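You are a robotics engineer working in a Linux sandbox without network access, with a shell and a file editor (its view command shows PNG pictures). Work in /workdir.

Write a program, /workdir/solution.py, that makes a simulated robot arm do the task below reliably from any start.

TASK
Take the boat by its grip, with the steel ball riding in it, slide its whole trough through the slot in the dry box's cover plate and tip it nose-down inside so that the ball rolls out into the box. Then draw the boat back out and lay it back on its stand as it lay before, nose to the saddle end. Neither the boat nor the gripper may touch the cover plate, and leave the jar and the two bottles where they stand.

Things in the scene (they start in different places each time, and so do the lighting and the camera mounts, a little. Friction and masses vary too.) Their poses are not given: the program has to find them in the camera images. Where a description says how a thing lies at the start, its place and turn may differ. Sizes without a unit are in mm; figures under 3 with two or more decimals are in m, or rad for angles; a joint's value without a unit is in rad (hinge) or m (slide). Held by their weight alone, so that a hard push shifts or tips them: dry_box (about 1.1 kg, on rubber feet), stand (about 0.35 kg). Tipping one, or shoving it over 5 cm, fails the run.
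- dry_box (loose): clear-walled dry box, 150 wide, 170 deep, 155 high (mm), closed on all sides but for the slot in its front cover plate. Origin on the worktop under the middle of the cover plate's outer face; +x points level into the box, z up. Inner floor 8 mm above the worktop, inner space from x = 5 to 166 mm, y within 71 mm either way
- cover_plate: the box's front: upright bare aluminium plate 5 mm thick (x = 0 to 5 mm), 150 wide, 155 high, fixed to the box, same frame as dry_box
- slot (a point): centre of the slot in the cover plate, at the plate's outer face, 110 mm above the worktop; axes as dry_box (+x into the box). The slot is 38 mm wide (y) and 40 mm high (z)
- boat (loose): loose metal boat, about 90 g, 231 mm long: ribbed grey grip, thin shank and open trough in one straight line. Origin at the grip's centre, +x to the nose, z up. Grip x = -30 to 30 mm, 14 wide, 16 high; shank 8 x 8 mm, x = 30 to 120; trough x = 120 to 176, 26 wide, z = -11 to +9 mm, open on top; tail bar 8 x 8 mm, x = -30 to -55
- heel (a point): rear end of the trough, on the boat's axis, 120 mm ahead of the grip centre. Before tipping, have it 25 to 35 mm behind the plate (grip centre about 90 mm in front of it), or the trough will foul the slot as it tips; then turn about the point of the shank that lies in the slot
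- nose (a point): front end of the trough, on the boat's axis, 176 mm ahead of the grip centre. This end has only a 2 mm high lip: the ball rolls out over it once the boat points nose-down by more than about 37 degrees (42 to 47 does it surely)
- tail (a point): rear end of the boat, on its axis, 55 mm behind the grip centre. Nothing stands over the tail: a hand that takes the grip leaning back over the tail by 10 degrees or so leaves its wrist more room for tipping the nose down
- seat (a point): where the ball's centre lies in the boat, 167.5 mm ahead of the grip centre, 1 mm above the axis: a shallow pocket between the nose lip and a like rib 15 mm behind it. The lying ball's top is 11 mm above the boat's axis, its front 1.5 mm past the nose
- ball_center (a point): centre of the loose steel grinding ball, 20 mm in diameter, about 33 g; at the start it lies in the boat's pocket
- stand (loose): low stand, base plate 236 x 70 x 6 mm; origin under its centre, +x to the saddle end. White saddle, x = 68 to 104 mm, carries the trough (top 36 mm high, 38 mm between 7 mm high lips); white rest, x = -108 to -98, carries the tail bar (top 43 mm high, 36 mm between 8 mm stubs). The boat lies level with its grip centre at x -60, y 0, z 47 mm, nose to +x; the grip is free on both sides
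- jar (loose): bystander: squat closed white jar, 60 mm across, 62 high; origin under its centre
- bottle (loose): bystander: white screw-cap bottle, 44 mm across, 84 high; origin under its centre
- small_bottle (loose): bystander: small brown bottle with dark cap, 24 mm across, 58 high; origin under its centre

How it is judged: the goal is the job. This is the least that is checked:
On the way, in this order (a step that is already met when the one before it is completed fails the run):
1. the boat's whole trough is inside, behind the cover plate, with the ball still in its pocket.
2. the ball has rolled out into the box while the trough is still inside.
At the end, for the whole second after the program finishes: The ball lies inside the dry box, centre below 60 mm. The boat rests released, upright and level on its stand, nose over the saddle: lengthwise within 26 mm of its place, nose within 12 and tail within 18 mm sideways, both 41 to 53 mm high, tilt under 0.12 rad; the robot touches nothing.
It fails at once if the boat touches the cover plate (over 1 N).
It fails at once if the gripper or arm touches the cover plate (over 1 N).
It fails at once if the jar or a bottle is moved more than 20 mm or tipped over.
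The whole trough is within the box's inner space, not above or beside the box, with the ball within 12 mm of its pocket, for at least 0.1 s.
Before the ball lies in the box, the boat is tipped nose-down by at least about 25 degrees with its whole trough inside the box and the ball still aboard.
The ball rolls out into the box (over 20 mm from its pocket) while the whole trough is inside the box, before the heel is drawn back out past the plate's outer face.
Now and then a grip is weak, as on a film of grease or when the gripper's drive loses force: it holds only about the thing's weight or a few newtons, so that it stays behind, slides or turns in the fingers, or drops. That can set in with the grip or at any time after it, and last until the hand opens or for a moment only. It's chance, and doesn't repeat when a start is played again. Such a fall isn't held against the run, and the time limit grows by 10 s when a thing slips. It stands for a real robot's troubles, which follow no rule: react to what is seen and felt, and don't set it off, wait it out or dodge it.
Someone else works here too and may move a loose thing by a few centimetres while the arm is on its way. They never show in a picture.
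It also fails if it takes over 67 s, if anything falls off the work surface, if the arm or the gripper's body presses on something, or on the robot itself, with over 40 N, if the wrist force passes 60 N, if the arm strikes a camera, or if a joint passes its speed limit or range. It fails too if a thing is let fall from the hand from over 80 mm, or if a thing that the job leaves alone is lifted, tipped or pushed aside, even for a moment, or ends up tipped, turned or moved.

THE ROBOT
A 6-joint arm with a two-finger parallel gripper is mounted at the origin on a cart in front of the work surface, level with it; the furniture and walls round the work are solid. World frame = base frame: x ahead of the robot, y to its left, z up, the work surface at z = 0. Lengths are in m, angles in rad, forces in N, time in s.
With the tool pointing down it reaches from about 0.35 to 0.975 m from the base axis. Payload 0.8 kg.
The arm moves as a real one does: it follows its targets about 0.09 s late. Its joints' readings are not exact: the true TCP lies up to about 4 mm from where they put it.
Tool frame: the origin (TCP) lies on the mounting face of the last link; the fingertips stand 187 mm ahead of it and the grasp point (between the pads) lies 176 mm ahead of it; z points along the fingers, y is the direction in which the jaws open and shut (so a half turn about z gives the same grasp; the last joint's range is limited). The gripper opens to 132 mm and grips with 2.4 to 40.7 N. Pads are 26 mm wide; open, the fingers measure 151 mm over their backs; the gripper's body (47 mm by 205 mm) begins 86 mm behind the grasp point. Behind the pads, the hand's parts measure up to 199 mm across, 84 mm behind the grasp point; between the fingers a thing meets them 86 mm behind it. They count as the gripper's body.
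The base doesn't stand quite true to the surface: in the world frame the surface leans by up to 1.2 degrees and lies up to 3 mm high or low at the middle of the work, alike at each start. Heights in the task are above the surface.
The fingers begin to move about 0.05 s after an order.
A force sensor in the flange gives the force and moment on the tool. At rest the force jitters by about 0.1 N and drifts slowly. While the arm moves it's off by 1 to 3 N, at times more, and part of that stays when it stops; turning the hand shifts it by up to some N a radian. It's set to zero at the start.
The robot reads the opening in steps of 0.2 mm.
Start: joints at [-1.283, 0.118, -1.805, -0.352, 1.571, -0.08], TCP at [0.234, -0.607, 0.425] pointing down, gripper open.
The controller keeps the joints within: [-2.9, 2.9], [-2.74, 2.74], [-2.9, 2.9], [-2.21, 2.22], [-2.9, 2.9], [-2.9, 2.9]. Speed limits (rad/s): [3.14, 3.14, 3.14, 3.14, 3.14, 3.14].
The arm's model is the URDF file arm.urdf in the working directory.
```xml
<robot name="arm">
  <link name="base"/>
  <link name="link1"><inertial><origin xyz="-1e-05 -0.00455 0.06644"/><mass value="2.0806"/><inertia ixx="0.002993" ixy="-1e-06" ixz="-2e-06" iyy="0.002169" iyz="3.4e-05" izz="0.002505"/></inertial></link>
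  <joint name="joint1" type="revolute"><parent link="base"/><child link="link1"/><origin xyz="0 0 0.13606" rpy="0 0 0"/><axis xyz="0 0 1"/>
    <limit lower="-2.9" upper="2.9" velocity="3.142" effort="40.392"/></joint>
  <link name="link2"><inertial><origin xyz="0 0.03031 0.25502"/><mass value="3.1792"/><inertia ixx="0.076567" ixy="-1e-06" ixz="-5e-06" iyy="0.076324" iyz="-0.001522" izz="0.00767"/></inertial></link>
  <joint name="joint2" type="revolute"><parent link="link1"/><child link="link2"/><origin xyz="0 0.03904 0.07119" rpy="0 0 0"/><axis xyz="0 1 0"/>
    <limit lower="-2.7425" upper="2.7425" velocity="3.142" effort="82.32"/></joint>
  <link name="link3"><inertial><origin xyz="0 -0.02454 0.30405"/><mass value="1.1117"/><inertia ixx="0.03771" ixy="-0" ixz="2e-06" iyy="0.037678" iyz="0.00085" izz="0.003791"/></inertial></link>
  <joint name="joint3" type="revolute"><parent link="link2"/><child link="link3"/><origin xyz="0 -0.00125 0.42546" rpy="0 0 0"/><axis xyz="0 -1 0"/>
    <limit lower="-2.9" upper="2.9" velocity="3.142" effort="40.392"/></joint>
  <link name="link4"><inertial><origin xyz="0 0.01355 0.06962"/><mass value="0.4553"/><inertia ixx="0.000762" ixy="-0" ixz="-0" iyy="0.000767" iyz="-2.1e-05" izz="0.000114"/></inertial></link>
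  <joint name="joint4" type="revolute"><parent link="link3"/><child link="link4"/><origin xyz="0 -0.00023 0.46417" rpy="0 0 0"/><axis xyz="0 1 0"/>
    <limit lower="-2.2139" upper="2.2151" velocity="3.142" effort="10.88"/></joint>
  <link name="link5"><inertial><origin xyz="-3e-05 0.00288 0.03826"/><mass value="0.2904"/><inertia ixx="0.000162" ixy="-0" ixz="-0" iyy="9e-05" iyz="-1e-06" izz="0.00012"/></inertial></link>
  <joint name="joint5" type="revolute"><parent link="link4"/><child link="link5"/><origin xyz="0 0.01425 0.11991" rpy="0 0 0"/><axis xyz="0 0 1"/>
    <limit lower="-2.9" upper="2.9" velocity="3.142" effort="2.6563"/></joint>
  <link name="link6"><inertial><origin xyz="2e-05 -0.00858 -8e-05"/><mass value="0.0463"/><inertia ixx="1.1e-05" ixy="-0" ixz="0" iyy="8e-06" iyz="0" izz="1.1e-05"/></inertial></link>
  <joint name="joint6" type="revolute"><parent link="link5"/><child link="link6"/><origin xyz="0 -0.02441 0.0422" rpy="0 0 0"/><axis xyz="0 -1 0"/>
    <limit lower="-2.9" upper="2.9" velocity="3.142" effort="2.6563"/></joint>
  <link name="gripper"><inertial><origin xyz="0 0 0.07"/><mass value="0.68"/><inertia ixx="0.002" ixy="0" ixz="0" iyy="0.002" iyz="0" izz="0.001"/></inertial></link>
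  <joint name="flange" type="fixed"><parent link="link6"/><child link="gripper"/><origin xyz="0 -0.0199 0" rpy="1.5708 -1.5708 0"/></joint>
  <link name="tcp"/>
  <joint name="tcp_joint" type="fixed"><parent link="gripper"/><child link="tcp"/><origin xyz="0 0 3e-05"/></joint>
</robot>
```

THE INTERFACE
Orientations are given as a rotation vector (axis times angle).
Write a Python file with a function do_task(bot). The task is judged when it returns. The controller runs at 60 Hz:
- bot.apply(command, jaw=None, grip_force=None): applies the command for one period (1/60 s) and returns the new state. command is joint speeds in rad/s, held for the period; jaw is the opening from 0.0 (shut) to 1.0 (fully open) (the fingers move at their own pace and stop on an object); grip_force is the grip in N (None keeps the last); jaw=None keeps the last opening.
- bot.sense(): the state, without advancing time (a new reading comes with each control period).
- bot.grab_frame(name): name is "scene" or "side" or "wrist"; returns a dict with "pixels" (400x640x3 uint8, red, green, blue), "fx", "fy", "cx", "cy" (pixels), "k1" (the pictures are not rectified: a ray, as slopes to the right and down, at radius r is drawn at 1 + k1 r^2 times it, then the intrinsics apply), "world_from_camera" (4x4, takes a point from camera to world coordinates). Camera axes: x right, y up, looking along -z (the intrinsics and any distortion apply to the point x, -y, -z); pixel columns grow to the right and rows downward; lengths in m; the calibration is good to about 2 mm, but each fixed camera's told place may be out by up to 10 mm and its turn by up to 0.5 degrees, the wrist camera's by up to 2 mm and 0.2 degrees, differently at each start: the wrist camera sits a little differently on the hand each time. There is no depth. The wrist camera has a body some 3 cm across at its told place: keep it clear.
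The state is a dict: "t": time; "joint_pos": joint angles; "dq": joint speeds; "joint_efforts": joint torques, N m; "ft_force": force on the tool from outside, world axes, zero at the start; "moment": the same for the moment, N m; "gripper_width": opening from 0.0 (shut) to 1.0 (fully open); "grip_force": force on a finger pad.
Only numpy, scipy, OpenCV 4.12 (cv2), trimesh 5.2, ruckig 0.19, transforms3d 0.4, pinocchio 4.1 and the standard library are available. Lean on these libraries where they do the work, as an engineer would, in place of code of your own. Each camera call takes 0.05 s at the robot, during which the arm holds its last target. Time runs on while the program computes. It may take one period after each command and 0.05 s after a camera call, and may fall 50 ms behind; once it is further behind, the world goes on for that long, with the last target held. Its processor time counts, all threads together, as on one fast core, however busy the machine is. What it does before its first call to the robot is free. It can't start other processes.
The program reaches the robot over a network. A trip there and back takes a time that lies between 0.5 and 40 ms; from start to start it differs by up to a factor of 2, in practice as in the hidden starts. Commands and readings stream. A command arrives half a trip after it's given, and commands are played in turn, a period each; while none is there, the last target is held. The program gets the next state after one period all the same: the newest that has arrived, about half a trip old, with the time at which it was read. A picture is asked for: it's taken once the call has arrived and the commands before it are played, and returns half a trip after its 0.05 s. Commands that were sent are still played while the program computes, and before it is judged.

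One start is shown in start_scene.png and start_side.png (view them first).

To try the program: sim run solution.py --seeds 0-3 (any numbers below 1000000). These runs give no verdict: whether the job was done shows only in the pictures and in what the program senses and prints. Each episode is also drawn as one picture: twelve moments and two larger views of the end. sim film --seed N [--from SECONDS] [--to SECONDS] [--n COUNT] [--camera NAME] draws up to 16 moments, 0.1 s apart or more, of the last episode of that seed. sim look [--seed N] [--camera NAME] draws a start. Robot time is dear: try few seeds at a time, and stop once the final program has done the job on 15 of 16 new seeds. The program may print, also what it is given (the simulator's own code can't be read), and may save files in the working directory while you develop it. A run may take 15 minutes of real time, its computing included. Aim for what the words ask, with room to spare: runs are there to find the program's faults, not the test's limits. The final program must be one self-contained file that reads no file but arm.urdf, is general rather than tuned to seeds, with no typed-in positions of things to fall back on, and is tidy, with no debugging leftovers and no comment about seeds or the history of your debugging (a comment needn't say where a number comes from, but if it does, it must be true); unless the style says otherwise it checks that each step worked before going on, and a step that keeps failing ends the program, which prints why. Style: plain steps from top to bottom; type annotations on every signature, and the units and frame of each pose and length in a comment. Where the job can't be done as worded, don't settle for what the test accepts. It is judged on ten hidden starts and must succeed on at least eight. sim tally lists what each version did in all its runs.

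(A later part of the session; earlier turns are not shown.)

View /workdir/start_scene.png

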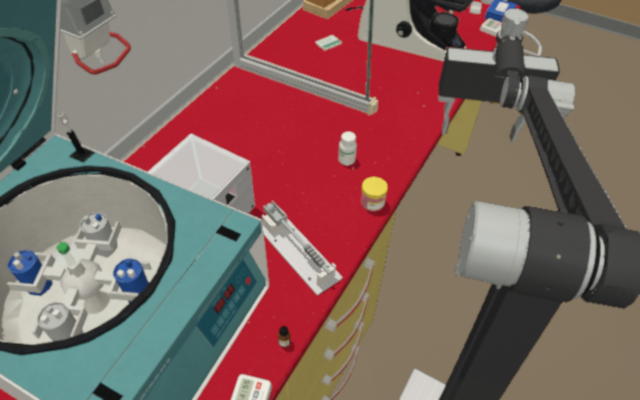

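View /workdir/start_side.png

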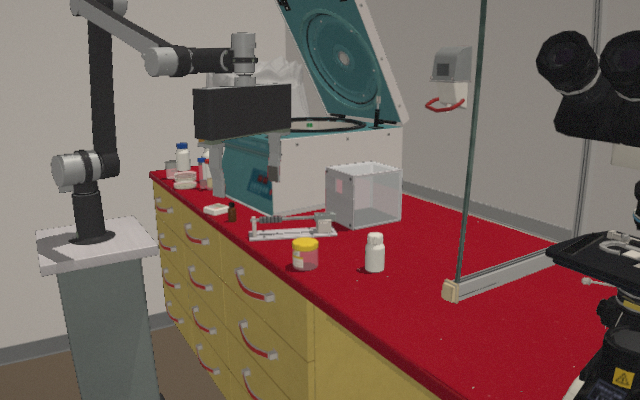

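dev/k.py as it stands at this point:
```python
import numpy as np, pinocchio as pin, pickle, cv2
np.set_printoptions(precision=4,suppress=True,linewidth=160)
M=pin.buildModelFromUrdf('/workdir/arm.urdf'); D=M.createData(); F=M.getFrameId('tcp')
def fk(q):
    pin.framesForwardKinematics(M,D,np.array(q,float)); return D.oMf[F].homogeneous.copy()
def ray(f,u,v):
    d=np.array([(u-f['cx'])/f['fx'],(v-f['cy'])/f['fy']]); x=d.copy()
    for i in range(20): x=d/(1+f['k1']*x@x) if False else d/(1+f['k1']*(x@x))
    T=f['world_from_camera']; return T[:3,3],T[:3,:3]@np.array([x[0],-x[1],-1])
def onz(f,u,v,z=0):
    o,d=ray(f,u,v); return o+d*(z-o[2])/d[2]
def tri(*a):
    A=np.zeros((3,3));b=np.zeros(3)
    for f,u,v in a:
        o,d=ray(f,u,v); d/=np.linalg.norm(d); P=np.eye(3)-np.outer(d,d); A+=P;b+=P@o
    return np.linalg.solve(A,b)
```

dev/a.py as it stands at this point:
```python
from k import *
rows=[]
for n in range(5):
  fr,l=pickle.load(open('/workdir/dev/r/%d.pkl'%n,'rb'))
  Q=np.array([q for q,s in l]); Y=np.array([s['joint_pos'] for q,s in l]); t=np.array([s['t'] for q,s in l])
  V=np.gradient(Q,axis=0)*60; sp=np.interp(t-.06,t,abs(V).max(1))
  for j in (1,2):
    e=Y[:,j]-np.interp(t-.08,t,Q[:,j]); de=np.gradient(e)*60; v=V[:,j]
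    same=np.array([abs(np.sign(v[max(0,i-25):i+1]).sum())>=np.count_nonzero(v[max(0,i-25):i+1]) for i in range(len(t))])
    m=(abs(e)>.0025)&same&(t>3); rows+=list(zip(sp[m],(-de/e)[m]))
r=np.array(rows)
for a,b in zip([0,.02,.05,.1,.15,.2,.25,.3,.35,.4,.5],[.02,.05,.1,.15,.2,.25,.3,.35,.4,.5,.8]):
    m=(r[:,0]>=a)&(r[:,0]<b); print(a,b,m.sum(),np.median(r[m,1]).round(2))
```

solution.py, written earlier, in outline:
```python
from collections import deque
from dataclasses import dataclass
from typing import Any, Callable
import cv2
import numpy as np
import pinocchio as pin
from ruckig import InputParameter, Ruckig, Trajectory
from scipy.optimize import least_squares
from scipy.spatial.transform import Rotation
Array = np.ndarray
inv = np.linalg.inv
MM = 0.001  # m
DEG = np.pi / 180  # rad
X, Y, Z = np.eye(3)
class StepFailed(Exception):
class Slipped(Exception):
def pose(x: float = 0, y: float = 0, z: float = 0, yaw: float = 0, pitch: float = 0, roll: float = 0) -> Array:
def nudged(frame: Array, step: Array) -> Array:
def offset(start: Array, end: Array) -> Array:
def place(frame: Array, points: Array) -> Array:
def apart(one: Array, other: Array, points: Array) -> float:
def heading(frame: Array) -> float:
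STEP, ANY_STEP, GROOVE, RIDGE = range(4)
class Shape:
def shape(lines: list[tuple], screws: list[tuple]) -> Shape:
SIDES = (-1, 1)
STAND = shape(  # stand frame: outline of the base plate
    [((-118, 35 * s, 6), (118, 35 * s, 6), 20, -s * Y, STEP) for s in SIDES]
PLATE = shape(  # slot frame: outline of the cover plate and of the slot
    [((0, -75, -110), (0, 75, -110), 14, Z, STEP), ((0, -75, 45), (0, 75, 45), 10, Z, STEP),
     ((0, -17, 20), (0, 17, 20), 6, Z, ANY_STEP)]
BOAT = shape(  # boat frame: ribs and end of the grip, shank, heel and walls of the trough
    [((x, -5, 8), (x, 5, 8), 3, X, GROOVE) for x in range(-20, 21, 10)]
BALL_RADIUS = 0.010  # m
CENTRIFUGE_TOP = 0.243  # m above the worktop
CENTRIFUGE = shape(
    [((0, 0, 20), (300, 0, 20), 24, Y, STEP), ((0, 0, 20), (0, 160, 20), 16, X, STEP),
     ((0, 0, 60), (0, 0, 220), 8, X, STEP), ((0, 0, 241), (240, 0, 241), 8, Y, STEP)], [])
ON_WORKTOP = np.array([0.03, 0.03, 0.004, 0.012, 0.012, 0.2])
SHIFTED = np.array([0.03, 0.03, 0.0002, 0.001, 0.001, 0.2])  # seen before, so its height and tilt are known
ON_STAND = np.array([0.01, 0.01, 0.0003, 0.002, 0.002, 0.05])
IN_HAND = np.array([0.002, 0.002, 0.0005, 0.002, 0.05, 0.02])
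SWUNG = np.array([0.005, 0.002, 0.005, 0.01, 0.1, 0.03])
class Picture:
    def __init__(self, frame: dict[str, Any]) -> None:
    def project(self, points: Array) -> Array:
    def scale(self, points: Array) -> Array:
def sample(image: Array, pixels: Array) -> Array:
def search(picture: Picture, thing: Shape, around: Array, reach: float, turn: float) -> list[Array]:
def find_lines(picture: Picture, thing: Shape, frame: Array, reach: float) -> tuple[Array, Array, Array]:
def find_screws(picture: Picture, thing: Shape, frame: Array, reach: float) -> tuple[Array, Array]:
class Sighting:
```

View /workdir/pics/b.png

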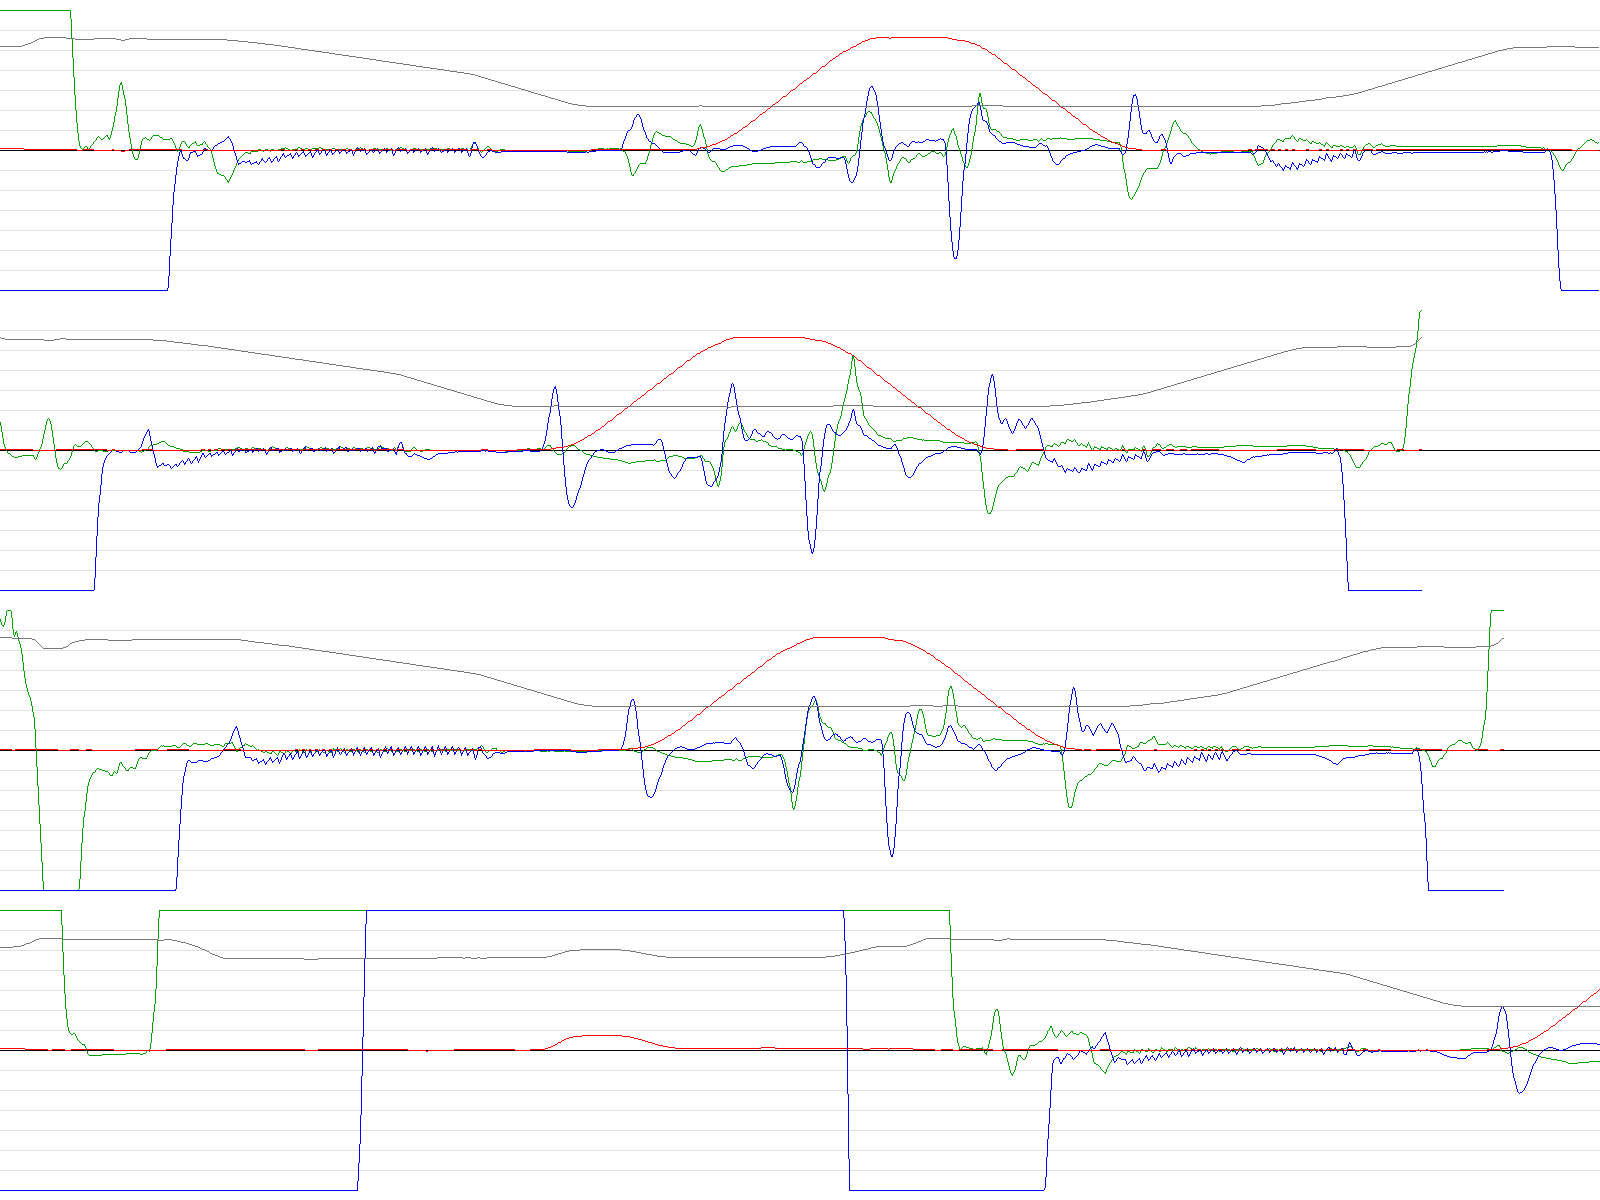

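```bash
cd /workdir/dev; cat > a.py <<'E'
from k import *
import sys
fr,l=pickle.load(open('/workdir/dev/r/%s.pkl'%sys.argv[1],'rb')); a,b=float(sys.argv[2]),float(sys.argv[3])
Q=np.array([q for q,s in l]); Y=np.array([s['joint_pos'] for q,s in l]); t=np.array([s['t'] for q,s in l]); E=np.array([s['joint_efforts']-pin.computeGeneralizedGravity(M,D,s['joint_pos']) for q,s in l])
W=1400;img=np.full((6*170,W,3),255,np.uint8); m=(t>a)&(t<b)
for j in range(6):
    e=(Y[:,j]-np.interp(t-.085,t,Q[:,j]))*1000
    for y,c in [(e*8,(0,0,255)),(np.gradient(Q[:,j])*60*130,(255,0,0)),(E[:,j]/abs(E[m,j]).max()*60,(0,160,0)),(0*e,(0,0,0))]:
        cv2.polylines(img,[np.c_[(t[m]-a)/(b-a)*W,j*170+85-y[m]].astype(np.int32)],False,c)
cv2.imwrite('/workdir/pics/b.png',img)
E
python3 a.py 11 18.3 26.5; cat > t3.py <<'E'
import sys; sys.path.insert(0,'/workdir')
import pickle
from solution import *
r=Robot(type('b',(),{'sense':lambda s:0})()); rows=[]
for n in (9,10,11,12):
    fr,log=pickle.load(open('/workdir/dev/r/%s.pkl'%n,'rb'))
    rows.append(np.hstack([cv2.resize(f['pixels'][20:130,270:350,::-1],None,fx=3,fy=3,interpolation=cv2.INTER_CUBIC) for f in [fr[2],fr[5],fr[6]]+[f for f in fr if abs(f['s']['dq']).max()<.05][-4:]]))
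cv2.imwrite('/workdir/pics/a.png',np.vstack(rows))
E
python3 t3.py
```

View /workdir/pics/b.png

View /workdir/pics/a.png

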